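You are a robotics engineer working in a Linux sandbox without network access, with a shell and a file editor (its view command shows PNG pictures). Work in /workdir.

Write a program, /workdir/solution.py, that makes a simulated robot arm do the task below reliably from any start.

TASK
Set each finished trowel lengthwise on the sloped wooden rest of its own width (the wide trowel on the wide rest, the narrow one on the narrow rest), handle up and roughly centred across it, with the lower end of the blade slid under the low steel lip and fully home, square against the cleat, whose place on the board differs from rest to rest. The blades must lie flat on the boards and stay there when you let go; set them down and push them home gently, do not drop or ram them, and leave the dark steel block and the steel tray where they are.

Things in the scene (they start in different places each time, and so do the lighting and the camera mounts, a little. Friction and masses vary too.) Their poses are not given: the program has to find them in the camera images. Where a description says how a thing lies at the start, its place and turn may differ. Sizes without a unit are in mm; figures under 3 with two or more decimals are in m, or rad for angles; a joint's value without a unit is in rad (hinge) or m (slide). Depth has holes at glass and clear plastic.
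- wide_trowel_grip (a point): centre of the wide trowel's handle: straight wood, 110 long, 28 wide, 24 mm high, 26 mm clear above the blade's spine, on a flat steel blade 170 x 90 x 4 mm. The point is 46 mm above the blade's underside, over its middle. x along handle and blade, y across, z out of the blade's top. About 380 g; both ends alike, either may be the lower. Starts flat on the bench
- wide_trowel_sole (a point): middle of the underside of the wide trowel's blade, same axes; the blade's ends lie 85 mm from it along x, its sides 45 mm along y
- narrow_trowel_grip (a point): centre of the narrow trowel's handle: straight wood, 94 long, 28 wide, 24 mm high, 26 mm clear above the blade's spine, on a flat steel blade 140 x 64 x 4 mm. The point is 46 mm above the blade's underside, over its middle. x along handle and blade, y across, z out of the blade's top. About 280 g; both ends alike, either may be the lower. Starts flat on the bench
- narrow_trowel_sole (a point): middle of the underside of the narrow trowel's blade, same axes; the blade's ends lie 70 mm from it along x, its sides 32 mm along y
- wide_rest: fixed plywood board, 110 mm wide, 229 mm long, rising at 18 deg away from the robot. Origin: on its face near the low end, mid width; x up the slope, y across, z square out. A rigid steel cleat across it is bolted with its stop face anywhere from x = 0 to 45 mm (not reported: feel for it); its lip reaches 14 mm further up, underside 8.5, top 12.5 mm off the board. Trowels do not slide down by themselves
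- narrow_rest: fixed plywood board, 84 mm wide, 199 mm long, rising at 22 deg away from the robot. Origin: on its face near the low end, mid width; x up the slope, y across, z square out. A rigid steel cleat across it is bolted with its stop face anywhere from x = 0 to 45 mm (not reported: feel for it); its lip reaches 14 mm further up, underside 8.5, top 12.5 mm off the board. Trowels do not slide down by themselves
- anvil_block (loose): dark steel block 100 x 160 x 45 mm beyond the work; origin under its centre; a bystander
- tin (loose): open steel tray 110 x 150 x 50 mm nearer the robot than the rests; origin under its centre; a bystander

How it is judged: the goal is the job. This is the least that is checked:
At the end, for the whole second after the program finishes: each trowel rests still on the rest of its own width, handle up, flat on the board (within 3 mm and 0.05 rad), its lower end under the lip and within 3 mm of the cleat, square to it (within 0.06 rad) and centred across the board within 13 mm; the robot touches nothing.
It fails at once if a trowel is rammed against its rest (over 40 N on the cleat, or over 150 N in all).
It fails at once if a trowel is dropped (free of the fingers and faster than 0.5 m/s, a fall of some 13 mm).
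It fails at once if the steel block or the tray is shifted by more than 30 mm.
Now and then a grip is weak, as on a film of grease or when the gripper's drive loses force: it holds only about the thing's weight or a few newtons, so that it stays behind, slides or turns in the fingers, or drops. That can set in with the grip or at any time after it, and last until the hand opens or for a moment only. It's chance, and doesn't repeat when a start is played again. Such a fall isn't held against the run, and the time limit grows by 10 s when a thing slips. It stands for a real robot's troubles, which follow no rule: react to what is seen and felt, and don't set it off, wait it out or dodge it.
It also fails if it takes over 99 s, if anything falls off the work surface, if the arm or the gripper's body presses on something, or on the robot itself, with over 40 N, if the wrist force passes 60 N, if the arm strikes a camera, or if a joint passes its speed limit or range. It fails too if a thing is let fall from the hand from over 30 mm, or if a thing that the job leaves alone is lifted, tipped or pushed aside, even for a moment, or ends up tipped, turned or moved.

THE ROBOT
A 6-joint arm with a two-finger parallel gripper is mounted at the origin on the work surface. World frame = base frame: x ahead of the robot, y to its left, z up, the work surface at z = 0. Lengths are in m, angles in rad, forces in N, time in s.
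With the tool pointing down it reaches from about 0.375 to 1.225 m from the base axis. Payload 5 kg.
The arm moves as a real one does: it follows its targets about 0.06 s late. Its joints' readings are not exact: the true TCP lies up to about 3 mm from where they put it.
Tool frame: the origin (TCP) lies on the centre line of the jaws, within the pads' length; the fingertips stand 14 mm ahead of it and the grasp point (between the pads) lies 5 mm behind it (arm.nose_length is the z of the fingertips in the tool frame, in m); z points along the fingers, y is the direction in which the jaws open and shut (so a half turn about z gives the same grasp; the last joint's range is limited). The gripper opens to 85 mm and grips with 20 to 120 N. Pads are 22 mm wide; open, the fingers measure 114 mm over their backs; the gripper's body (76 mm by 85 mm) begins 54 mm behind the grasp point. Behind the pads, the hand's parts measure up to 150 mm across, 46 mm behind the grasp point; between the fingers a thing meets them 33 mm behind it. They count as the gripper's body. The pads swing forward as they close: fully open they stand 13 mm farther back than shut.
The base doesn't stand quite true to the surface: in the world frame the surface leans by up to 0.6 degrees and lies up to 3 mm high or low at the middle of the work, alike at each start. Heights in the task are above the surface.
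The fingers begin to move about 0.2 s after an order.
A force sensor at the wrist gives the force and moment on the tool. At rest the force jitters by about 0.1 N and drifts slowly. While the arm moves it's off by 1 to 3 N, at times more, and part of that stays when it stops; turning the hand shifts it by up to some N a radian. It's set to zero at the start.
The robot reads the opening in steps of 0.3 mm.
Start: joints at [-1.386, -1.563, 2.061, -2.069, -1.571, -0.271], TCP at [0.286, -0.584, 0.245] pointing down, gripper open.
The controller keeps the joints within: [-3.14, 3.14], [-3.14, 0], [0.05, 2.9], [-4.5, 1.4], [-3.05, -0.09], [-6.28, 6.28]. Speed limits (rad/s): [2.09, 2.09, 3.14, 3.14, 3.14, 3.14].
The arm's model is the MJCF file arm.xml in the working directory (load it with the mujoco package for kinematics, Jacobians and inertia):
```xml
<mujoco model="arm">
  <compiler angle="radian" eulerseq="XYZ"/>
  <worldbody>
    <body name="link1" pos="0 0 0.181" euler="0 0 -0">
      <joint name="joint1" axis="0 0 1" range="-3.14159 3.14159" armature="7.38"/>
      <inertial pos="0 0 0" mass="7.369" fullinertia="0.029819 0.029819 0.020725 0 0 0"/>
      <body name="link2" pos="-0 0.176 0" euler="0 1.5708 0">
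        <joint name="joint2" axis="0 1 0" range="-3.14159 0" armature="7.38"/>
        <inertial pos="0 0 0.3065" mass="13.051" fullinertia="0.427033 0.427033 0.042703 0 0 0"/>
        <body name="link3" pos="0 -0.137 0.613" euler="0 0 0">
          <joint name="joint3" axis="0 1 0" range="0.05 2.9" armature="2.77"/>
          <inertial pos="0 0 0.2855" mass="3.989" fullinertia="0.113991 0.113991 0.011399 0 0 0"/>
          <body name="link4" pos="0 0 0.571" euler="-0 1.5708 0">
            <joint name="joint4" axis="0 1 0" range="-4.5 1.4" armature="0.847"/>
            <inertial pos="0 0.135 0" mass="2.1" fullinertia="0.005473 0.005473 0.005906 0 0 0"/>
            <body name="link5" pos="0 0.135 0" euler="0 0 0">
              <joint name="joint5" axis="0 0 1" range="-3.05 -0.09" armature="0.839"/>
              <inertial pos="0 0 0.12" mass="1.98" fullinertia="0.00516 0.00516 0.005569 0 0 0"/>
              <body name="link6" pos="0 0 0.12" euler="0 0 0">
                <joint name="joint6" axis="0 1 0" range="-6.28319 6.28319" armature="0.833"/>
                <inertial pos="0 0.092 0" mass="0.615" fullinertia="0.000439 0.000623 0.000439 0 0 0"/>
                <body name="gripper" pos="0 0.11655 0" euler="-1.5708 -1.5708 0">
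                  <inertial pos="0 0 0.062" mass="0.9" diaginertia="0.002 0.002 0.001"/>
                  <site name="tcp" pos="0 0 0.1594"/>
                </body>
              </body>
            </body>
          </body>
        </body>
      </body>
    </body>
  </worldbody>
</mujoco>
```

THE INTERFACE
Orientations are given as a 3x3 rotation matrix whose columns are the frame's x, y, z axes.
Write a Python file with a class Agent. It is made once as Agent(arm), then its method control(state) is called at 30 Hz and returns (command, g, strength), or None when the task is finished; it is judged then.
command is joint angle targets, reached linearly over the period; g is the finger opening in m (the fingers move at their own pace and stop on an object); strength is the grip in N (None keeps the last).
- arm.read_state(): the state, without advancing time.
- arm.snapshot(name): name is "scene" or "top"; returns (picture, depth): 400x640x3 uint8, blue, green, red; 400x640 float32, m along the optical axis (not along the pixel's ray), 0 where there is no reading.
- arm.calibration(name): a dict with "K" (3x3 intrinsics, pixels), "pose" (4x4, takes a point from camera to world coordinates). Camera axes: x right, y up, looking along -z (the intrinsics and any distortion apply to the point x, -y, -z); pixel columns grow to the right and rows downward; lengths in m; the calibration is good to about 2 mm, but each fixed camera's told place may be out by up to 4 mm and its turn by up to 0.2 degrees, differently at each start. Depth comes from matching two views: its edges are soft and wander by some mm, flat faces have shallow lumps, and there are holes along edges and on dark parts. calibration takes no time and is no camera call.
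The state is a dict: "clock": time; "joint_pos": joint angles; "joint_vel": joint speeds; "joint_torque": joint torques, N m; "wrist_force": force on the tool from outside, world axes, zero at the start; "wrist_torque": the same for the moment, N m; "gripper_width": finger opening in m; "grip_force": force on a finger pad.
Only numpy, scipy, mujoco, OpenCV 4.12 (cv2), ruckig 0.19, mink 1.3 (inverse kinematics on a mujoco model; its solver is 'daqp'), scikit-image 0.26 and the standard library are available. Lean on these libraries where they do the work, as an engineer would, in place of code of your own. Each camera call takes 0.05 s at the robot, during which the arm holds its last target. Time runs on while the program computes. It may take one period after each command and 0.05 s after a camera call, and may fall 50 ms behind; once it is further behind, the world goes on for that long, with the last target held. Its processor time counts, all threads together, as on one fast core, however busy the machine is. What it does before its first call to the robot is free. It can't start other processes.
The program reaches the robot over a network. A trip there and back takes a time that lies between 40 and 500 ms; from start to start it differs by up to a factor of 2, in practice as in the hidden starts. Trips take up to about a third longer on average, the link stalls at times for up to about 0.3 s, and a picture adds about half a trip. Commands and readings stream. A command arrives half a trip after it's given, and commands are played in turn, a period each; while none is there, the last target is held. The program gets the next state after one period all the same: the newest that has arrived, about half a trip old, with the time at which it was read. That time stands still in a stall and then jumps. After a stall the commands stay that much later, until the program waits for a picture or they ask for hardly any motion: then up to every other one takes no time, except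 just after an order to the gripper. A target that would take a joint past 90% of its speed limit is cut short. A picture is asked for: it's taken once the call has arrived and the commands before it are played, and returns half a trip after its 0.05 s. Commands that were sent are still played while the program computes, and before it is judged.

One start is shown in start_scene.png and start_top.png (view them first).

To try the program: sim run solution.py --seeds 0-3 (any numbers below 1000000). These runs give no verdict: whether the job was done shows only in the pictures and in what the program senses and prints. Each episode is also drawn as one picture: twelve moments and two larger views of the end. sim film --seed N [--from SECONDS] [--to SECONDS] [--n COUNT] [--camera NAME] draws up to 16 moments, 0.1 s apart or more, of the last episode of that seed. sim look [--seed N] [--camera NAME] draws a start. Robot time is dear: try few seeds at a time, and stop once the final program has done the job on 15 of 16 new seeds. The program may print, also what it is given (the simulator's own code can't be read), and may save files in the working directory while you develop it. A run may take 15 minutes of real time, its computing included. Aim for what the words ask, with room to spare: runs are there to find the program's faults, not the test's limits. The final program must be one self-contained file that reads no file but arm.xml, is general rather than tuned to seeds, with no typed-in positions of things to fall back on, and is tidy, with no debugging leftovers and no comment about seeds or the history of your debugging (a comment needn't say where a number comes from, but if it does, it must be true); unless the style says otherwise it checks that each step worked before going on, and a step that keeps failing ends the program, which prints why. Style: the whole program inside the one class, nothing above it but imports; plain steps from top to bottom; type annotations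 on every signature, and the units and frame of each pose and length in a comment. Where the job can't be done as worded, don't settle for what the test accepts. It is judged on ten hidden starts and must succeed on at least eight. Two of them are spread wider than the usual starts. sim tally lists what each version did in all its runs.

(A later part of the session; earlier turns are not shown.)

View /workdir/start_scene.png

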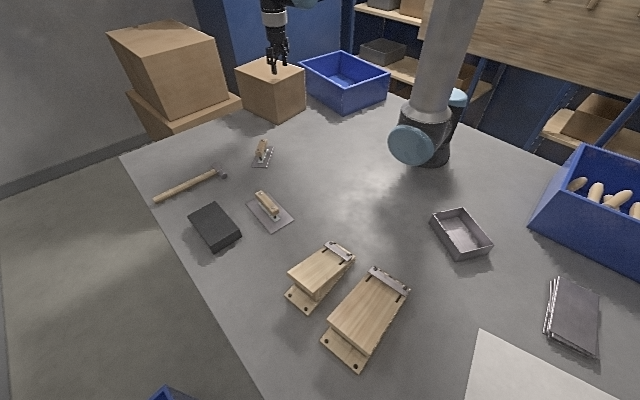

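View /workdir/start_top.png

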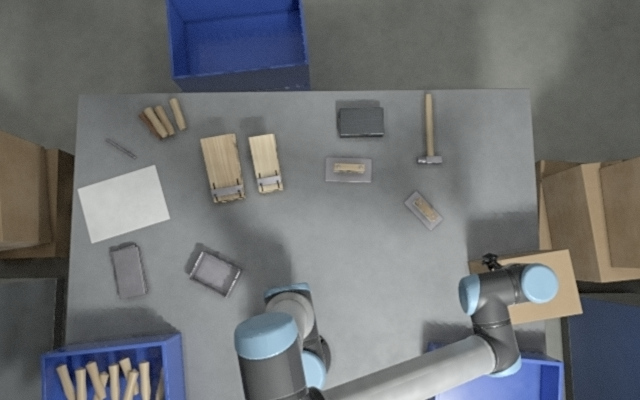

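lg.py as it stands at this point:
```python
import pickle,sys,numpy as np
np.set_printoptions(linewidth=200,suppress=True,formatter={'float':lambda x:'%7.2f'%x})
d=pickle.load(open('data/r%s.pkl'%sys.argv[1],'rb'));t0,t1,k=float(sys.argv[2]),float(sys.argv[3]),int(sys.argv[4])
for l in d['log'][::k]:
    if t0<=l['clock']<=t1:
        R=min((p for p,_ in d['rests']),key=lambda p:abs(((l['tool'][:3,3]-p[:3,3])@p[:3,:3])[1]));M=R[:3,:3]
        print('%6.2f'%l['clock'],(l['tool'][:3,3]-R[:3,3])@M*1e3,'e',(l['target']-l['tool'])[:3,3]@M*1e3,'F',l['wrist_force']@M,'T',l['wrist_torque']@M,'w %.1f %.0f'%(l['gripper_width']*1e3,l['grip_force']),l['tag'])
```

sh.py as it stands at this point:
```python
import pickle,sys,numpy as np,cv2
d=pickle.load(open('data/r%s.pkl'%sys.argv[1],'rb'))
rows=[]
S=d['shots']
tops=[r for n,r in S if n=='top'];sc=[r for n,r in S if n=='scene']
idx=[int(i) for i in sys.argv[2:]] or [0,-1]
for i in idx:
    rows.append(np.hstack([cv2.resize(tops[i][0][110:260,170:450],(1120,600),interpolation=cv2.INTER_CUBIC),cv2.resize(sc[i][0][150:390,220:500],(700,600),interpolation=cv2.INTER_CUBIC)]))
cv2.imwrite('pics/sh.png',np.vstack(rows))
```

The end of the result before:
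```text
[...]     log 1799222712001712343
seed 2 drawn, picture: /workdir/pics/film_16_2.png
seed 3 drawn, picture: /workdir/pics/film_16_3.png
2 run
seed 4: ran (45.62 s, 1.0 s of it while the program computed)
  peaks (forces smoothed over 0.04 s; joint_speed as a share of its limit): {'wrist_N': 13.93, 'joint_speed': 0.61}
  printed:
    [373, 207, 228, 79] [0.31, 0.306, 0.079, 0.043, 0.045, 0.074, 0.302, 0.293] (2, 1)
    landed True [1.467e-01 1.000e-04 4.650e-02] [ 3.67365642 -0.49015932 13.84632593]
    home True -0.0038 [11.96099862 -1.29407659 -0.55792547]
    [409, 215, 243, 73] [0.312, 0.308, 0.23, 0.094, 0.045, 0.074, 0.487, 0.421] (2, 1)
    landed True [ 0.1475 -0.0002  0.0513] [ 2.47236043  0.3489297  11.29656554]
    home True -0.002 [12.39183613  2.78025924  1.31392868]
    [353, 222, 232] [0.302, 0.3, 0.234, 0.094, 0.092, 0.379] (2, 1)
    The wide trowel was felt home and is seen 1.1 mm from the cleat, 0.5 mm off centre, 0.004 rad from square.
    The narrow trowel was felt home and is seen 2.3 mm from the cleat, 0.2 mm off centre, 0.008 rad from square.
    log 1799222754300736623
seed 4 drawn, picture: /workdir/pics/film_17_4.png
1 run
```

```bash
cd /workdir; python3 lg.py 1799222754300736623 9 19 3; python3 sh.py 1799222712001678793 0 -1; python3 lg.py 1799222712001678793 30 47 4
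```

View /workdir/pics/sh.png

```text
  9.08 [ 145.56   -0.03   80.61] e [   0.32    0.03   -4.61] F [  -0.34   -0.19   -2.95] T [  -0.00    1.13    0.02] w 27.2 51 set_down/settle/wait
  9.18 [ 145.33   -0.10   76.10] e [   0.55    0.10   -0.10] F [  -1.09    0.04   -3.66] T [  -0.00    1.18    0.01] w 27.2 51 set_down/settle/wait
  9.28 [ 145.37   -0.08   75.61] e [   0.51    0.08    0.39] F [  -0.65   -0.10   -3.39] T [  -0.03    1.15    0.00] w 27.2 51 set_down/settle/wait
  9.38 [ 145.47   -0.05   75.73] e [   0.41    0.05   -2.23] F [  -0.80   -0.14   -3.02] T [  -0.02    1.16    0.02] w 27.2 51 set_down/feel
  9.48 [ 145.49   -0.05   75.76] e [   0.39    0.05   -4.76] F [  -0.71   -0.24   -3.12] T [  -0.01    1.16    0.01] w 27.2 51 set_down/feel
  9.58 [ 145.58   -0.01   74.86] e [   0.30    0.01   -6.36] F [  -0.44   -0.23   -2.60] T [  -0.02    1.12   -0.00] w 27.2 51 set_down/feel
  9.68 [ 145.51   -0.03   72.34] e [   0.37    0.03   -6.34] F [  -0.57   -0.25   -2.96] T [  -0.01    1.15    0.02] w 27.2 51 set_down/feel
  9.78 [ 145.49   -0.03   69.81] e [   0.39    0.03   -6.31] F [  -0.54   -0.34   -3.01] T [  -0.02    1.15    0.01] w 27.2 51 set_down/feel
  9.88 [ 145.48   -0.04   67.29] e [   0.40    0.04   -6.29] F [  -0.92   -0.53   -2.80] T [  -0.02    1.14    0.01] w 27.2 51 set_down/feel
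  9.98 [ 145.48   -0.04   64.79] e [   0.40    0.04   -6.29] F [  -0.50   -0.74   -3.02] T [  -0.03    1.14    0.01] w 27.2 51 set_down/feel
 10.08 [ 145.49   -0.04   62.30] e [   0.39    0.04   -6.30] F [  -1.18   -0.14   -3.23] T [  -0.01    1.14    0.01] w 27.2 51 set_down/feel
 10.18 [ 145.48   -0.04   59.79] e [   0.40    0.04   -6.29] F [  -0.85   -0.11   -3.00] T [  -0.02    1.15    0.01] w 27.2 51 set_down/feel
 10.28 [ 145.48   -0.04   57.29] e [   0.40    0.04   -6.29] F [  -0.78   -0.29   -3.30] T [  -0.01    1.16    0.01] w 27.2 51 set_down/feel
 10.38 [ 145.48   -0.04   54.80] e [   0.40    0.04   -6.30] F [  -0.81   -0.08   -3.36] T [  -0.03    1.15    0.00] w 27.2 51 set_down/feel
 10.48 [ 145.49   -0.04   52.30] e [   0.39    0.04   -6.30] F [  -0.46   -0.41    0.78] T [  -0.05    1.14    0.02] w 27.2 51 set_down/feel
 10.58 [ 146.64    0.07   50.44] e [  -0.76   -0.07   -4.44] F [   4.34   -1.00   16.48] T [  -0.25    0.58    0.05] w 27.2 53 set_down/settle/wait
 10.68 [ 146.99    0.15   48.14] e [  -1.11   -0.15   -2.14] F [   3.03   -0.48   12.54] T [  -0.04    0.79    0.01] w 27.2 53 set_down/settle/wait
 10.78 [ 146.85    0.12   46.55] e [  -0.97   -0.12   -0.55] F [   2.66   -0.16    9.42] T [   0.05    0.77    0.01] w 27.2 53 set_down/settle/wait
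 10.88 [ 146.73    0.11   46.47] e [  -0.85   -0.11   -0.47] F [   2.77   -0.47   10.99] T [  -0.06    0.80    0.01] w 27.2 53 set_down/settle/wait
 10.98 [ 146.72    0.11   46.49] e [  -0.84   -0.11   -0.49] F [   2.95   -0.46   10.54] T [  -0.09    0.79    0.01] w 27.2 53 set_down/settle/wait
 11.08 [ 146.72    0.10   46.49] e [  -0.84   -0.10   -0.49] F [   2.88   -0.51   10.66] T [  -0.13    0.78    0.01] w 27.2 53 set_down/settle/wait
 11.18 [ 146.72    0.09   46.50] e [  -0.84   -0.09    0.22] F [   3.03   -0.67   10.56] T [  -0.16    0.76    0.03] w 27.2 53 set_down/move
 11.28 [ 146.72    0.09   46.49] e [  -0.84   -0.09    0.94] F [   2.90   -0.78   10.61] T [  -0.18    0.78    0.04] w 27.2 53 set_down/move
 11.38 [ 146.68    0.10   46.59] e [  -0.80   -0.10    0.84] F [   2.39   -0.21    8.74] T [  -0.05    0.77    0.02] w 27.2 53 set_down/settle/wait
 11.48 [ 145.96    0.07   47.23] e [  -0.08   -0.07    0.20] F [  -0.74    0.02   -3.41] T [  -0.02    1.16    0.01] w 27.2 51 set_down/settle/wait
 11.58 [ 145.55   -0.01   47.29] e [   0.33    0.01    0.14] F [  -0.89   -0.20   -3.37] T [  -0.02    1.14   -0.00] w 27.2 51 set_down/settle/wait
 11.68 [ 145.50   -0.04   47.24] e [  -0.62    0.04    0.19] F [  -0.81   -0.19   -3.24] T [  -0.02    1.14    0.00] w 27.2 51 push_home/feel
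 11.78 [ 145.49   -0.04   47.22] e [  -1.61    0.04    0.21] F [  -0.76   -0.26   -3.36] T [  -0.01    1.13    0.02] w 27.2 51 push_home/feel
 11.88 [ 145.14   -0.04   47.24] e [  -2.14    0.04    0.19] F [  -0.83   -0.28   -2.99] T [  -0.01    1.11    0.02] w 27.2 51 push_home/feel
 11.98 [ 144.11   -0.05   47.22] e [  -2.10    0.05    0.21] F [  -0.59   -0.18   -3.21] T [  -0.02    1.14    0.01] w 27.2 51 push_home/feel
 12.08 [ 143.10   -0.05   47.22] e [  -2.10    0.05    0.21] F [  -0.63   -0.18   -3.35] T [  -0.01    1.14    0.01] w 27.2 51 push_home/feel
 12.18 [ 142.22   -0.04   47.22] e [  -2.14    0.04    0.21] F [  -0.55   -0.12   -3.17] T [  -0.01    1.13    0.01] w 27.2 51 push_home/feel
 12.28 [ 141.23   -0.04   47.23] e [  -2.13    0.04    0.20] F [  -0.81   -0.07   -3.27] T [  -0.01    1.14    0.02] w 27.2 51 push_home/feel
 12.38 [ 140.23   -0.04   47.22] e [  -2.14    0.04    0.21] F [  -0.42   -0.39   -3.03] T [   0.01    1.15    0.01] w 27.2 51 push_home/feel
 12.48 [ 139.31   -0.04   47.23] e [  -2.14    0.04    0.20] F [  -0.77   -0.10   -3.37] T [  -0.03    1.14    0.01] w 27.2 51 push_home/feel
 12.58 [ 138.30   -0.04   47.22] e [  -2.13    0.04    0.21] F [  -0.62   -0.10   -3.42] T [  -0.01    1.15    0.00] w 27.2 51 push_home/feel
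 12.68 [ 137.33   -0.05   47.22] e [  -2.14    0.05    0.21] F [  -0.43   -0.01   -3.49] T [  -0.03    1.14    0.01] w 27.2 51 push_home/feel
 12.78 [ 136.39   -0.05   47.23] e [  -2.14    0.05    0.20] F [  -0.49   -0.19   -3.28] T [  -0.01    1.12    0.02] w 27.2 51 push_home/feel
 12.88 [ 135.39   -0.05   47.22] e [  -2.14    0.05    0.21] F [  -0.55   -0.10   -3.34] T [  -0.02    1.12    0.02] w 27.2 51 push_home/feel
 12.98 [ 134.44   -0.05   47.22] e [  -2.14    0.05    0.21] F [  -0.49   -0.16   -3.05] T [  -0.02    1.14    0.02] w 27.2 51 push_home/feel
 13.08 [ 133.48   -0.05   47.23] e [  -2.14    0.05    0.20] F [  -0.78   -0.03   -3.22] T [  -0.01    1.14    0.01] w 27.2 51 push_home/feel
 13.18 [ 132.49   -0.05   47.23] e [  -2.14    0.05    0.21] F [  -0.47   -0.14   -3.41] T [  -0.02    1.13    0.01] w 27.2 51 push_home/feel
 13.28 [ 131.54   -0.04   47.23] e [  -2.14    0.04    0.21] F [  -0.66    0.15   -3.03] T [  -0.03    1.13    0.00] w 27.2 51 push_home/feel
 13.38 [ 130.57   -0.04   47.23] e [  -2.14    0.04    0.20] F [  -0.97    0.13   -3.07] T [  -0.02    1.15    0.00] w 27.2 51 push_home/feel
 13.48 [ 129.58   -0.04   47.23] e [  -2.14    0.04    0.20] F [  -0.82   -0.12   -3.20] T [  -0.02    1.14    0.00] w 27.2 51 push_home/feel
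 13.58 [ 128.63   -0.04   47.23] e [  -2.14    0.04    0.20] F [  -0.79    0.02   -3.27] T [  -0.02    1.13    0.02] w 27.2 51 push_home/feel
 13.68 [ 127.65   -0.04   47.23] e [  -2.14    0.04    0.20] F [  -0.93    0.11   -3.11] T [  -0.02    1.16    0.00] w 27.2 51 push_home/feel
 13.78 [ 126.68   -0.05   47.23] e [  -2.14    0.05    0.20] F [  -0.79   -0.19   -3.19] T [  -0.00    1.15    0.01] w 27.2 51 push_home/feel
 13.88 [ 125.73   -0.04   47.23] e [  -2.14    0.04    0.20] F [  -0.66   -0.12   -3.29] T [  -0.01    1.14    0.02] w 27.2 51 push_home/feel
 13.98 [ 124.74   -0.05   47.22] e [  -2.14    0.05    0.21] F [  -0.61   -0.04   -2.99] T [  -0.01    1.14    0.02] w 27.2 51 push_home/feel
 14.08 [ 123.78   -0.04   47.23] e [  -2.14    0.04    0.20] F [  -0.48    0.20   -3.39] T [  -0.03    1.12    0.01] w 27.2 51 push_home/feel
 14.18 [ 122.82   -0.05   47.24] e [  -2.14    0.05    0.20] F [  -0.64   -0.26   -3.17] T [  -0.01    1.13    0.01] w 27.2 51 push_home/feel
 14.28 [ 121.84   -0.05   47.23] e [  -2.14    0.05    0.20] F [  -0.74   -0.27   -3.39] T [  -0.02    1.15    0.02] w 27.2 51 push_home/feel
 14.38 [ 120.88   -0.05   47.23] e [  -2.14    0.05    0.20] F [  -0.66   -0.16   -3.15] T [  -0.02    1.15    0.01] w 27.2 51 push_home/feel
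 14.48 [ 119.91   -0.04   47.24] e [  -2.14    0.04    0.19] F [  -0.46   -0.30   -3.09] T [  -0.02    1.14    0.01] w 27.2 51 push_home/feel
 14.58 [ 118.93   -0.05   47.23] e [  -2.14    0.05    0.20] F [  -0.49   -0.14   -3.06] T [  -0.03    1.13    0.02] w 27.2 51 push_home/feel
 14.68 [ 117.97   -0.04   47.24] e [  -2.14    0.04    0.19] F [  -0.75   -0.03   -3.31] T [  -0.01    1.14    0.01] w 27.2 51 push_home/feel
 14.78 [ 116.99   -0.05   47.23] e [  -2.13    0.05    0.20] F [  -0.60   -0.36   -3.44] T [  -0.01    1.13    0.01] w 27.2 51 push_home/feel
 14.88 [ 116.03   -0.05   47.24] e [  -2.14    0.05    0.20] F [  -0.58   -0.05   -3.54] T [  -0.03    1.13    0.00] w 27.2 51 push_home/feel
 14.98 [ 115.08   -0.05   47.24] e [  -2.14    0.05    0.19] F [  -0.60   -0.17   -3.32] T [  -0.02    1.14    0.01] w 27.2 51 push_home/feel
 15.08 [ 114.09   -0.05   47.23] e [  -2.13    0.05    0.20] F [  -0.72   -0.41   -3.37] T [  -0.05    1.13    0.01] w 27.2 51 push_home/feel
 15.18 [ 113.13   -0.04   47.24] e [  -2.14    0.04    0.19] F [  -0.87   -0.44   -3.52] T [  -0.02    1.13    0.01] w 27.2 51 push_home/feel
 15.28 [ 112.17   -0.04   47.24] e [  -2.14    0.04    0.19] F [  -0.51   -0.44   -3.21] T [  -0.02    1.14    0.02] w 27.2 51 push_home/feel
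 15.38 [ 111.18   -0.04   47.24] e [  -2.14    0.04    0.19] F [  -0.42   -0.19   -3.28] T [  -0.02    1.14    0.01] w 27.2 51 push_home/feel
 15.48 [ 110.23   -0.04   47.24] e [  -2.14    0.04    0.19] F [  -0.86   -0.31   -3.12] T [  -0.02    1.13    0.03] w 27.2 51 push_home/feel
 15.58 [ 109.27   -0.04   47.24] e [  -2.14    0.04    0.19] F [  -0.66   -0.24   -3.27] T [  -0.02    1.13    0.04] w 27.2 51 push_home/feel
 15.68 [ 108.29   -0.04   47.24] e [  -2.14    0.04    0.19] F [  -0.63   -0.32   -3.15] T [  -0.02    1.14    0.02] w 27.2 51 push_home/feel
 15.78 [ 107.33   -0.04   47.24] e [  -2.14    0.04    0.19] F [  -0.69   -0.29   -3.18] T [  -0.01    1.14    0.01] w 27.2 51 push_home/feel
 15.88 [ 106.36   -0.05   47.24] e [  -2.14    0.05    0.19] F [  -0.53   -0.54   -3.03] T [  -0.03    1.13    0.01] w 27.2 51 push_home/feel
 15.98 [ 105.39   -0.04   47.24] e [  -2.14    0.04    0.19] F [  -0.74   -0.35   -3.31] T [  -0.02    1.14    0.02] w 27.2 51 push_home/feel
 16.08 [ 104.43   -0.05   47.24] e [  -2.14    0.05    0.19] F [  -0.86   -0.33   -3.14] T [  -0.01    1.15    0.00] w 27.2 51 push_home/feel
 16.18 [ 103.45   -0.04   47.24] e [  -2.14    0.04    0.19] F [  -1.01   -0.20   -3.17] T [  -0.01    1.14    0.01] w 27.2 51 push_home/feel
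 16.28 [ 102.50   -0.04   47.25] e [  -2.14    0.04    0.19] F [  -0.85   -0.26   -3.34] T [  -0.02    1.14    0.01] w 27.2 51 push_home/feel
 16.38 [ 101.53   -0.05   47.24] e [  -2.14    0.05    0.19] F [  -0.91   -0.32   -3.34] T [  -0.01    1.13    0.01] w 27.2 51 push_home/feel
 16.48 [ 100.79   -0.04   47.33] e [  -2.14    0.04    0.10] F [   2.37   -0.56   -2.80] T [  -0.14    0.13   -0.02] w 27.2 51 push_home/feel
 16.58 [ 100.45   -0.04   47.56] e [  -2.02    0.04   -0.12] F [   6.37   -1.38   -3.22] T [  -0.28   -1.09   -0.02] w 27.2 51 push_home/settle/wait
 16.68 [ 100.12   -0.03   47.79] e [  -1.69    0.03   -0.36] F [  10.23   -1.48   -3.05] T [  -0.42   -2.31   -0.01] w 27.2 51 push_home/settle/wait
 16.78 [  99.98   -0.03   47.92] e [  -1.56    0.03   -0.49] F [  11.33   -1.63   -3.60] T [  -0.44   -2.75    0.00] w 27.2 51 push_home/settle/wait
 16.88 [  99.96   -0.03   47.94] e [  -1.51    0.03   -0.52] F [  11.06   -1.49   -3.95] T [  -0.42   -2.74    0.01] w 27.2 51 push_home/move
 16.98 [  99.97   -0.03   47.94] e [  -0.67    0.03   -0.99] F [  11.12   -1.50   -3.94] T [  -0.41   -2.70    0.00] w 27.2 51 push_home/move
 17.08 [  99.97   -0.03   47.94] e [  -0.47    0.03   -1.11] F [  11.08   -1.39   -3.95] T [  -0.41   -2.70    0.01] w 27.2 51 push_home/settle/wait
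 17.18 [ 100.20   -0.09   47.74] e [  -0.69    0.09   -0.91] F [   9.22   -1.69   -2.29] T [  -0.54   -2.04    0.04] w 27.2 51 push_home/settle/wait
 17.28 [ 100.56   -0.03   47.25] e [  -1.06    0.03   -0.42] F [   6.94   -1.39    1.39] T [  -0.40   -1.01    0.01] w 27.2 51 push_home/settle/wait
 17.38 [ 100.58   -0.02   47.22] e [  -1.08    0.02   -0.39] F [   6.80   -1.68    1.91] T [  -0.47   -0.97    0.01] w 27.2 51 let_go/wait_for
 17.48 [ 100.58   -0.03   47.23] e [  -1.08    0.03   -0.40] F [   6.94   -1.88    1.77] T [  -0.52   -1.01    0.03] w 27.2 51 let_go/wait_for
 17.58 [ 100.57   -0.04   47.23] e [  -1.07    0.04   -0.40] F [   6.92   -1.87    1.68] T [  -0.56   -1.03    0.05] w 27.2 51 let_go/wait_for
 17.68 [ 100.58   -0.03   47.23] e [  -1.07    0.03   -0.40] F [   7.01   -1.88    1.67] T [  -0.55   -1.03    0.04] w 27.2 51 let_go/wait_for
 17.78 [ 100.42   -0.02   47.17] e [  -0.92    0.02   -0.34] F [   0.90    0.19    0.12] T [   0.03    0.74    0.00] w 29.8 0 let_go/wait_for
 17.88 [  99.56   -0.01   46.86] e [  -0.06    0.01   -0.03] F [   0.40   -0.12   -0.08] T [  -0.02    0.76    0.02] w 44.2 0 let_go/wait_for
 17.98 [  99.51   -0.01   46.83] e [  -0.00    0.01    0.37] F [   0.63   -0.19   -0.11] T [  -0.02    0.75   -0.00] w 59.0 0 let_go/move
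 18.08 [  99.51    0.00   46.83] e [  -0.01   -0.00    5.77] F [   0.59   -0.11   -0.09] T [  -0.02    0.74    0.01] w 62.1 0 let_go/move
 18.18 [  99.50   -0.00   46.85] e [   0.00    0.00   19.47] F [   0.52   -0.27   -0.13] T [  -0.01    0.74    0.02] w 62.1 0 let_go/move
 18.28 [  99.36   -0.01   48.51] e [   0.14    0.01   34.05] F [   0.29   -0.11   -1.89] T [   0.00    0.74    0.01] w 62.1 0 let_go/move
 18.38 [  99.20   -0.10   57.14] e [   0.30    0.10   36.70] F [   0.02   -0.55   -1.70] T [  -0.03    0.75    0.01] w 62.1 0 let_go/move
 18.48 [  99.33   -0.06   72.55] e [   0.17    0.06   24.24] F [   0.49   -0.00   -0.47] T [  -0.02    0.75    0.01] w 62.1 0 let_go/move
 18.58 [  99.60    0.03   87.76] e [   0.02   -0.03    9.38] F [  -0.57   -0.55    0.75] T [  -0.04    0.76    0.01] w 62.1 0 let_go/move
 18.68 [  99.82    0.11   95.89] e [   1.62   -0.08    5.81] F [  -0.02   -0.04    0.98] T [  -0.04    0.75    0.02] w 62.1 0 let_go/move
 18.78 [  99.71    0.07   97.15] e [   6.36    0.02   16.20] F [   0.29   -0.28   -0.34] T [  -0.02    0.75    0.02] w 62.1 0 let_go/move
 18.88 [  99.96   -0.02   98.31] e [  11.58    0.17   28.82] F [   0.02   -0.70   -0.95] T [  -0.01    0.79    0.01] w 62.1 0 let_go/move
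 18.98 [ 102.68   -0.04  105.52] e [  12.67    0.24   31.18] F [   0.38   -0.55   -1.14] T [  -0.01    0.81   -0.01] w 62.1 0 let_go/move
 30.05 [ 144.33 -378.38  -29.80] e [   2.20    0.18    7.53] F [   1.29    0.20    3.72] T [  -0.08   -0.02    0.03] w 27.5 51 pick/move
 30.18 [ 144.33 -378.38  -29.79] e [   6.15    0.18   19.69] F [   1.20    0.21    3.12] T [  -0.11   -0.06    0.04] w 27.5 51 pick/move
 30.32 [ 144.19 -377.97  -28.28] e [  10.26   -0.24   30.39] F [  -1.69    0.14   -6.05] T [  -0.00   -0.01   -0.01] w 27.5 50 pick/move
 30.45 [ 147.36 -377.94  -18.33] e [  10.20   -0.26   30.02] F [  -1.44   -0.14   -4.73] T [  -0.02   -0.02   -0.01] w 27.5 50 pick/move
 30.58 [ 151.53 -378.01   -5.97] e [   6.39   -0.19   18.79] F [  -0.91    0.11   -4.93] T [  -0.02   -0.00    0.01] w 27.5 50 pick/settle/wait
 30.73 [ 155.71 -378.03    6.73] e [   2.21   -0.17    6.09] F [  -1.36    0.14   -3.43] T [  -0.01   -0.00    0.00] w 27.5 50 pick/settle/wait
< truncated lines 107-123 >
....25    1.70   -4.44] T [   0.27    0.87   -0.01] w 27.5 50 carry/move
 33.12 [ 153.51  -44.24  123.76] e [  -3.16   38.25    2.82] F [  -2.52    1.87   -4.59] T [   0.34    1.02   -0.01] w 27.5 50 carry/move
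 33.26 [ 150.77  -16.98  125.53] e [  -1.38   10.97   -1.92] F [  -1.62    2.08   -3.99] T [   0.31    1.08   -0.00] w 27.5 50 carry/move
 33.39 [ 149.73   -6.47  126.20] e [  -5.12    0.35  -17.40] F [  -1.85    1.58   -4.05] T [   0.19    1.08    0.01] w 27.5 50 carry/move
 33.52 [ 149.75   -5.83  125.94] e [  -9.91   -0.40  -31.97] F [  -1.45    0.10   -3.28] T [  -0.02    0.98   -0.01] w 27.5 50 carry/move
 33.66 [ 147.66   -6.00  118.35] e [  -8.78   -0.26  -27.35] F [  -0.90    0.26   -2.18] T [  -0.02    0.94    0.00] w 27.5 50 carry/move
 33.79 [ 141.90   -6.16  101.47] e [  -3.02   -0.10  -13.34] F [  -2.59    0.05   -4.58] T [  -0.04    1.09    0.01] w 27.5 50 set_down/move
 33.92 [ 138.22   -6.26   91.21] e [   0.66    0.00  -12.34] F [  -2.46    0.08   -5.54] T [  -0.04    1.15   -0.01] w 27.5 50 set_down/move
 34.06 [ 138.29   -6.24   90.20] e [   0.59   -0.01  -14.20] F [  -1.11    0.30   -3.10] T [  -0.01    1.03    0.00] w 27.5 50 set_down/move
 34.19 [ 138.58   -6.23   84.14] e [   0.30   -0.03   -8.14] F [  -1.26    0.56   -3.46] T [  -0.02    1.04    0.01] w 27.5 50 set_down/settle/wait
 34.32 [ 138.27   -6.27   76.67] e [   0.61    0.01   -0.67] F [  -1.16    0.42   -5.10] T [  -0.03    1.04    0.00] w 27.5 50 set_down/settle/wait
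 34.46 [ 138.30   -6.26   75.59] e [   0.57   -0.00   -0.42] F [  -1.44    0.27   -4.05] T [  -0.03    1.05    0.00] w 27.5 50 set_down/feel
 34.59 [ 138.38   -6.25   75.69] e [   0.50   -0.01   -3.85] F [  -1.51    0.52   -4.15] T [  -0.03    1.05   -0.00] w 27.5 50 set_down/feel
 34.72 [ 138.39   -6.24   75.71] e [   0.49   -0.02   -7.21] F [  -1.53    0.33   -4.13] T [  -0.03    1.04   -0.00] w 27.5 50 set_down/feel
 34.85 [ 138.46   -6.24   73.78] e [   0.42   -0.02   -7.59] F [  -1.43    0.10   -3.81] T [  -0.03    1.04   -0.01] w 27.5 50 set_down/feel
 34.99 [ 138.40   -6.25   70.16] e [   0.48   -0.01   -7.30] F [  -1.85    0.66   -3.78] T [  -0.03    1.05    0.01] w 27.5 50 set_down/feel
 35.12 [ 138.35   -6.25   67.49] e [   0.53   -0.01   -7.59] F [  -1.74    0.24   -3.93] T [  -0.03    1.04    0.01] w 27.5 50 set_down/feel
 35.26 [ 138.42   -6.24   64.54] e [   0.46   -0.02   -7.59] F [  -1.22    0.14   -4.10] T [  -0.02    1.04    0.01] w 27.5 50 set_down/feel
 35.39 [ 138.39   -6.25   61.19] e [   0.49   -0.01   -7.37] F [  -1.85    0.66   -3.65] T [  -0.02    1.05    0.00] w 27.5 50 set_down/feel
 35.52 [ 138.39   -6.24   58.42] e [   0.49   -0.02   -7.59] F [  -1.85    0.55   -3.74] T [  -0.03    1.04    0.01] w 27.5 50 set_down/feel
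 35.66 [ 138.39   -6.25   55.40] e [   0.49   -0.01   -7.59] F [  -1.59    0.58   -4.02] T [  -0.02    1.06    0.01] w 27.5 50 set_down/feel
 35.79 [ 138.40   -6.25   52.18] e [   0.48   -0.01   -6.18] F [  -1.19    0.39   -4.04] T [  -0.04    1.04    0.00] w 27.5 50 set_down/feel
 35.92 [ 138.40   -6.24   49.31] e [   0.48   -0.01   -3.31] F [  -1.41    0.28   -4.01] T [  -0.02    1.04    0.00] w 27.5 50 set_down/feel
 36.06 [ 138.39   -6.25   46.30] e [   0.49   -0.01   -0.30] F [  -1.77    0.34   -4.43] T [  -0.05    1.04    0.00] w 27.5 50 set_down/settle/wait
 36.19 [ 138.36   -6.25   45.67] e [   0.52   -0.00    0.33] F [  -1.53    0.40   -3.89] T [  -0.04    1.04    0.00] w 27.5 50 set_down/settle/wait
 36.33 [ 138.40   -6.24   45.73] e [   0.48   -0.02    0.27] F [  -1.65    0.42   -3.99] T [  -0.03    1.03   -0.00] w 27.5 50 set_down/settle/wait
 36.46 [ 138.40   -6.24   45.74] e [  -0.59   -0.02   -0.27] F [  -1.59    0.24   -3.91] T [  -0.02    1.04   -0.01] w 27.5 50 set_down/feel
 36.59 [ 138.40   -6.25   45.74] e [  -1.66   -0.01   -0.81] F [  -1.44    0.38   -4.00] T [  -0.03    1.04   -0.00] w 27.5 50 set_down/feel
 36.73 [ 138.02   -6.26   45.54] e [  -1.91   -0.00   -0.93] F [  -1.59    0.30   -3.95] T [  -0.03    1.04   -0.00] w 27.5 50 set_down/feel
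 36.85 [ 136.96   -6.27   45.01] e [  -1.86    0.01   -0.90] F [  -1.39    0.49   -4.17] T [  -0.03    1.04    0.01] w 27.5 50 set_down/feel
 36.99 [ 135.96   -6.25   44.52] e [  -1.89   -0.01   -0.93] F [  -1.47    0.49   -4.14] T [  -0.01    1.04    0.00] w 27.5 50 set_down/feel
 37.12 [ 135.27   -6.25   44.18] e [  -1.89   -0.01   -0.93] F [  -1.07    0.40   -3.99] T [  -0.02    1.03    0.02] w 27.5 50 set_down/feel
 37.26 [ 134.18   -6.25   43.63] e [  -1.80   -0.01   -0.88] F [  -1.32    0.44   -4.17] T [  -0.04    1.03    0.02] w 27.5 50 set_down/feel
 37.39 [ 133.34   -6.24   43.22] e [  -1.88   -0.02   -0.93] F [  -1.46    0.62   -3.92] T [  -0.04    1.05    0.01] w 27.5 50 set_down/feel
 37.52 [ 132.58   -6.24   42.83] e [  -1.89   -0.02   -0.93] F [  -1.31    0.52   -3.92] T [  -0.03    1.03    0.00] w 27.5 50 set_down/feel
 37.65 [ 131.72   -6.24   42.41] e [  -1.87   -0.02   -0.93] F [   0.09    0.90    0.79] T [  -0.06    0.65    0.05] w 27.5 51 set_down/feel
 37.79 [ 131.49   -6.26   42.32] e [  -1.78    0.00   -0.90] F [   1.73    1.41    6.24] T [  -0.10    0.31    0.08] w 27.5 52 set_down/settle/wait
 37.92 [ 131.30   -6.28   42.24] e [  -1.58    0.02   -0.82] F [   4.06    1.15   13.64] T [  -0.10   -0.21    0.07] w 27.5 53 set_down/settle/wait
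 38.06 [ 131.22   -6.30   42.22] e [  -1.51    0.04   -0.81] F [   4.42    1.53   15.33] T [  -0.10   -0.29    0.05] w 27.5 53 set_down/settle/wait
 38.19 [ 131.21   -6.29   42.22] e [  -1.49    0.03    0.66] F [   4.50    1.45   14.92] T [  -0.10   -0.32    0.05] w 27.5 53 set_down/move
 38.33 [ 131.21   -6.29   42.22] e [  -1.50    0.04    1.01] F [   4.61    1.34   14.83] T [  -0.08   -0.30    0.04] w 27.5 53 set_down/settle/wait
 38.46 [ 130.83   -6.31   42.33] e [  -1.12    0.05    0.90] F [   1.56    0.28    3.09] T [  -0.31    0.49    0.08] w 27.5 51 set_down/settle/wait
 38.59 [ 129.34   -6.23   43.02] e [   0.37   -0.03    0.21] F [  -1.32    0.43   -3.84] T [  -0.02    1.06    0.01] w 27.5 50 set_down/settle/wait_for
 38.73 [ 129.25   -6.24   43.01] e [  -0.53   -0.02    0.23] F [  -1.43    0.33   -4.12] T [  -0.04    1.04   -0.00] w 27.5 50 push_home/feel
 38.86 [ 129.23   -6.24   42.98] e [  -1.85   -0.02    0.26] F [  -1.53    0.41   -4.05] T [  -0.03    1.06    0.03] w 27.5 50 push_home/feel
 38.98 [ 129.09   -6.25   43.00] e [  -2.07   -0.01    0.24] F [  -1.08    0.26   -4.11] T [  -0.03    1.02    0.01] w 27.5 50 push_home/feel
 39.12 [ 127.77   -6.25   42.98] e [  -2.03   -0.01    0.26] F [  -1.25    0.18   -4.35] T [  -0.03    1.05    0.01] w 27.5 50 push_home/feel
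 39.26 [ 126.65   -6.24   42.97] e [  -2.07   -0.02    0.27] F [  -1.68    0.37   -4.19] T [  -0.01    1.07    0.00] w 27.5 50 push_home/feel
 39.39 [ 126.04   -6.25   42.99] e [  -2.07   -0.01    0.25] F [  -1.44    0.40   -3.99] T [  -0.06    1.03   -0.00] w 27.5 50 push_home/feel
 39.52 [ 124.70   -6.25   42.98] e [  -2.05   -0.01    0.26] F [  -1.46    0.28   -4.11] T [  -0.02    1.05    0.01] w 27.5 50 push_home/feel
 39.66 [ 123.96   -6.24   42.98] e [  -2.07   -0.02    0.25] F [  -1.22    0.11   -4.28] T [  -0.03    1.02   -0.00] w 27.5 50 push_home/feel
 39.79 [ 122.97   -6.25   42.99] e [  -2.07   -0.01    0.24] F [  -1.23    0.42   -4.02] T [  -0.03    1.04    0.01] w 27.5 50 push_home/feel
 39.92 [ 121.67   -6.24   42.97] e [  -2.05   -0.02    0.26] F [  -1.69    0.31   -4.07] T [  -0.03    1.08    0.01] w 27.5 50 push_home/feel
 40.05 [ 121.16   -6.24   42.99] e [  -2.07   -0.01    0.25] F [  -1.51    0.13   -4.01] T [  -0.03    1.02    0.01] w 27.5 50 push_home/feel
 40.19 [ 119.90   -6.25   42.99] e [  -2.07   -0.01    0.25] F [  -1.33    0.19   -4.24] T [  -0.04    1.04    0.01] w 27.5 50 push_home/feel
 40.33 [ 118.85   -6.24   42.98] e [  -2.07   -0.02    0.26] F [  -1.43    0.35   -4.19] T [  -0.02    1.06   -0.01] w 27.5 50 push_home/feel
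 40.46 [ 118.12   -6.25   43.00] e [  -1.87   -0.01    0.24] F [  -1.36    0.48   -4.26] T [  -0.02    1.03    0.01] w 27.5 50 push_home/feel
 40.59 [ 116.87   -6.24   42.99] e [  -1.95   -0.02    0.25] F [  -1.73    0.31   -4.39] T [  -0.02    1.10   -0.00] w 27.5 50 push_home/feel
 40.73 [ 116.19   -6.24   42.98] e [  -2.07   -0.02    0.25] F [  -1.58    0.35   -4.18] T [  -0.04    1.06   -0.00] w 27.5 50 push_home/feel
 40.86 [ 115.51   -6.25   43.00] e [  -2.07   -0.01    0.23] F [  -1.18    0.12   -4.11] T [  -0.02    1.03   -0.01] w 27.5 50 push_home/feel
 40.99 [ 114.19   -6.24   42.99] e [  -2.01   -0.02    0.24] F [  -1.32    0.42   -4.08] T [  -0.02    1.06    0.00] w 27.5 50 push_home/feel
 41.12 [ 113.54   -6.24   42.98] e [  -2.07   -0.02    0.25] F [  -1.36    0.44   -4.20] T [  -0.02    1.05    0.01] w 27.5 50 push_home/feel
 41.26 [ 112.73   -6.24   43.00] e [  -2.07   -0.02    0.24] F [  -1.10    0.20   -3.95] T [  -0.03    1.02   -0.00] w 27.5 50 push_home/feel
 41.38 [ 111.52   -6.24   42.99] e [  -2.07   -0.02    0.25] F [  -1.65    0.33   -4.14] T [  -0.01    1.07    0.01] w 27.5 50 push_home/feel
 41.52 [ 110.87   -6.25   42.99] e [  -2.07   -0.01    0.25] F [  -1.11    0.15   -4.26] T [  -0.03    1.03    0.01] w 27.5 50 push_home/feel
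 41.65 [ 110.03   -6.25   42.99] e [  -2.07   -0.01    0.24] F [  -1.31    0.24   -4.21] T [  -0.03    1.04    0.00] w 27.5 50 push_home/feel
 41.79 [ 108.72   -6.24   42.98] e [  -2.07   -0.02    0.25] F [  -1.68    0.44   -4.34] T [  -0.02    1.07    0.02] w 27.5 50 push_home/feel
 41.92 [ 108.19   -6.24   43.00] e [  -2.07   -0.02    0.24] F [  -1.27    0.43   -4.13] T [  -0.03    1.02    0.00] w 27.5 50 push_home/feel
 42.06 [ 107.20   -6.25   43.00] e [  -2.07   -0.01    0.24] F [  -1.53    0.36   -4.06] T [  -0.03    1.03    0.00] w 27.5 50 push_home/feel
 42.19 [ 106.00   -6.24   42.99] e [  -2.07   -0.02    0.25] F [  -1.56    0.43   -4.23] T [  -0.03    1.07    0.01] w 27.5 50 push_home/feel
 42.33 [ 105.48   -6.25   43.00] e [  -2.07   -0.01    0.23] F [  -1.13    0.19   -3.87] T [  -0.03    1.01    0.00] w 27.5 50 push_home/feel
 42.46 [ 104.38   -6.25   43.01] e [  -2.07   -0.01    0.23] F [  -1.29    0.24   -4.02] T [  -0.02    1.03    0.00] w 27.5 50 push_home/feel
 42.59 [ 103.29   -6.24   42.99] e [  -2.07   -0.02    0.25] F [  -1.39    0.23   -4.00] T [  -0.02    1.05   -0.01] w 27.5 50 push_home/feel
 42.73 [ 102.73   -6.25   43.00] e [  -2.07   -0.01    0.23] F [  -1.40    0.26   -4.13] T [  -0.02    1.04    0.00] w 27.5 50 push_home/feel
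 42.86 [ 101.69   -6.25   43.04] e [  -2.07   -0.01    0.20] F [   1.36    0.01   -3.63] T [  -0.08    0.27   -0.08] w 27.5 50 push_home/feel
 42.99 [ 101.41   -6.32   43.31] e [  -2.07    0.06   -0.08] F [   4.09   -0.18   -3.72] T [  -0.13   -0.65   -0.18] w 27.5 50 push_home/feel
 43.12 [ 101.16   -6.36   43.49] e [  -1.82    0.10   -0.26] F [   7.69   -0.57   -2.96] T [  -0.25   -1.72   -0.28] w 27.5 50 push_home/settle/wait
 43.26 [ 100.91   -6.42   43.74] e [  -1.57    0.16   -0.51] F [  10.57   -0.61   -3.15] T [  -0.28   -2.62   -0.36] w 27.5 51 push_home/settle/wait
 43.39 [ 100.86   -6.43   43.81] e [  -0.98    0.17   -0.88] F [  10.85   -0.68   -3.38] T [  -0.26   -2.75   -0.37] w 27.5 51 push_home/move
 43.52 [ 100.87   -6.42   43.82] e [  -0.47    0.16   -1.18] F [  10.79   -0.55   -3.45] T [  -0.26   -2.72   -0.37] w 27.5 51 push_home/settle/wait
 43.65 [ 100.87   -6.43   43.80] e [  -0.46    0.17   -1.17] F [  10.54   -0.56   -3.49] T [  -0.26   -2.71   -0.37] w 27.5 51 push_home/settle/wait
 43.79 [ 101.21   -6.34   43.20] e [  -0.81    0.08   -0.57] F [   6.48    0.22   -2.90] T [  -0.02   -1.26   -0.28] w 27.5 51 push_home/settle/wait
 43.92 [ 101.22   -6.33   42.92] e [  -0.82    0.07   -0.28] F [   6.24    0.31   -2.76] T [   0.01   -1.26   -0.30] w 27.5 51 let_go/wait_for
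 44.05 [ 101.23   -6.32   42.93] e [  -0.82    0.06   -0.29] F [   6.33    0.30   -2.80] T [   0.04   -1.27   -0.30] w 27.5 51 let_go/wait_for
 44.18 [ 101.22   -6.33   42.93] e [  -0.81    0.07   -0.29] F [   6.30    0.28   -2.77] T [   0.03   -1.28   -0.31] w 27.5 51 let_go/wait_for
 44.33 [ 101.22   -6.32   42.93] e [  -0.82    0.06   -0.29] F [   6.30    0.49   -2.87] T [   0.05   -1.26   -0.31] w 27.5 51 let_go/wait_for
 44.45 [ 100.60   -6.28   42.70] e [  -0.20    0.02   -0.07] F [  -0.39    0.35    0.27] T [  -0.02    0.67   -0.00] w 37.0 0 let_go/wait_for
 44.59 [ 100.41   -6.26   42.64] e [  -0.01    0.00    0.05] F [   0.02    0.29    0.31] T [  -0.02    0.63   -0.00] w 57.8 0 let_go/move
 44.73 [ 100.41   -6.26   42.64] e [  -0.00    0.00    5.77] F [  -0.12    0.30    0.21] T [  -0.02    0.63    0.00] w 62.1 0 let_go/move
 44.86 [ 100.40   -6.26   42.64] e [   0.00    0.00   25.00] F [  -0.11    0.19    0.09] T [  -0.02    0.63    0.01] w 62.1 0 let_go/move
 44.98 [ 100.33   -6.28   42.97] e [   0.07    0.02   43.90] F [  -0.10   -0.10   -0.93] T [  -0.03    0.63    0.00] w 62.1 0 let_go/move
 45.12 [ 100.12   -6.33   50.90] e [   0.29    0.07   41.68] F [  -0.36    0.78   -0.95] T [  -0.05    0.65   -0.00] w 62.1 0 let_go/move
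 45.26 [ 100.31   -6.28   72.50] e [   0.47    0.03   21.31] F [  -0.98   -0.93    0.85] T [  -0.04    0.63    0.01] w 62.1 0 let_go/move
 45.39 [ 100.69   -6.21   89.41] e [   4.03    0.05   16.61] F [  -0.48    0.65    1.23] T [  -0.02    0.62    0.01] w 62.1 0 let_go/move
 45.52 [ 100.64   -6.23   92.94] e [  11.09    0.23   34.84] F [  -0.06    0.20    0.05] T [  -0.01    0.64   -0.01] w 62.1 0 let_go/move
 45.66 [ 101.10   -6.25   95.43] e [  15.70    0.37   48.09] F [  -0.55    0.07   -1.01] T [  -0.03    0.69   -0.00] w 62.1 0 let_go/move
 45.78 [ 105.46   -6.16  109.20] e [  12.23    0.30   37.08] F [  -1.58   -0.13   -0.53] T [  -0.03    0.67   -0.01] w 62.1 0 let_go/move
 45.92 [ 113.28   -5.96  132.36] e [   3.88   -2.87   14.32] F [  -0.51    0.10    0.78] T [  -0.01    0.60   -0.00] w 62.1 0 move
 46.05 [ 117.57   -5.86  144.86] e [  -3.51  -20.34    4.15] F [   0.16    0.22    1.47] T [  -0.01    0.57   -0.01] w 62.1 0 move
 46.19 [ 117.87   -5.97  146.54] e [  -9.93  -54.53    7.07] F [  -0.11    0.60    0.09] T [  -0.01    0.64    0.00] w 62.1 0 move
 46.33 [ 116.62  -11.66  147.07] e [ -17.72  -99.49   13.34] F [  -0.37    1.52   -0.55] T [   0.13    0.60   -0.01] w 62.1 0 move
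 46.45 [ 113.12  -31.06  149.62] e [ -24.52 -137.79   18.53] F [  -0.09   -0.20    0.11] T [   0.15    0.60   -0.00] w 62.1 0 move
 46.59 [ 106.00  -71.13  154.99] e [ -27.73 -155.58   20.93] F [   0.05   -0.15   -0.66] T [   0.13    0.54   -0.01] w 62.1 0 move
 46.73 [  96.56 -124.40  162.16] e [ -28.61 -160.15   21.52] F [  -0.73   -0.17   -0.20] T [   0.03    0.51   -0.03] w 62.1 0 move
 46.85 [  86.95 -178.70  169.51] e [ -29.33 -163.71   21.93] F [  -1.34   -0.40    1.05] T [   0.02    0.48   -0.02] w 62.1 0 move
 46.99 [  75.99 -240.22  177.79] e [ -28.69 -160.03   21.42] F [   1.31    0.21   -1.25] T [   0.03    0.42   -0.02] w 62.1 0 move
```

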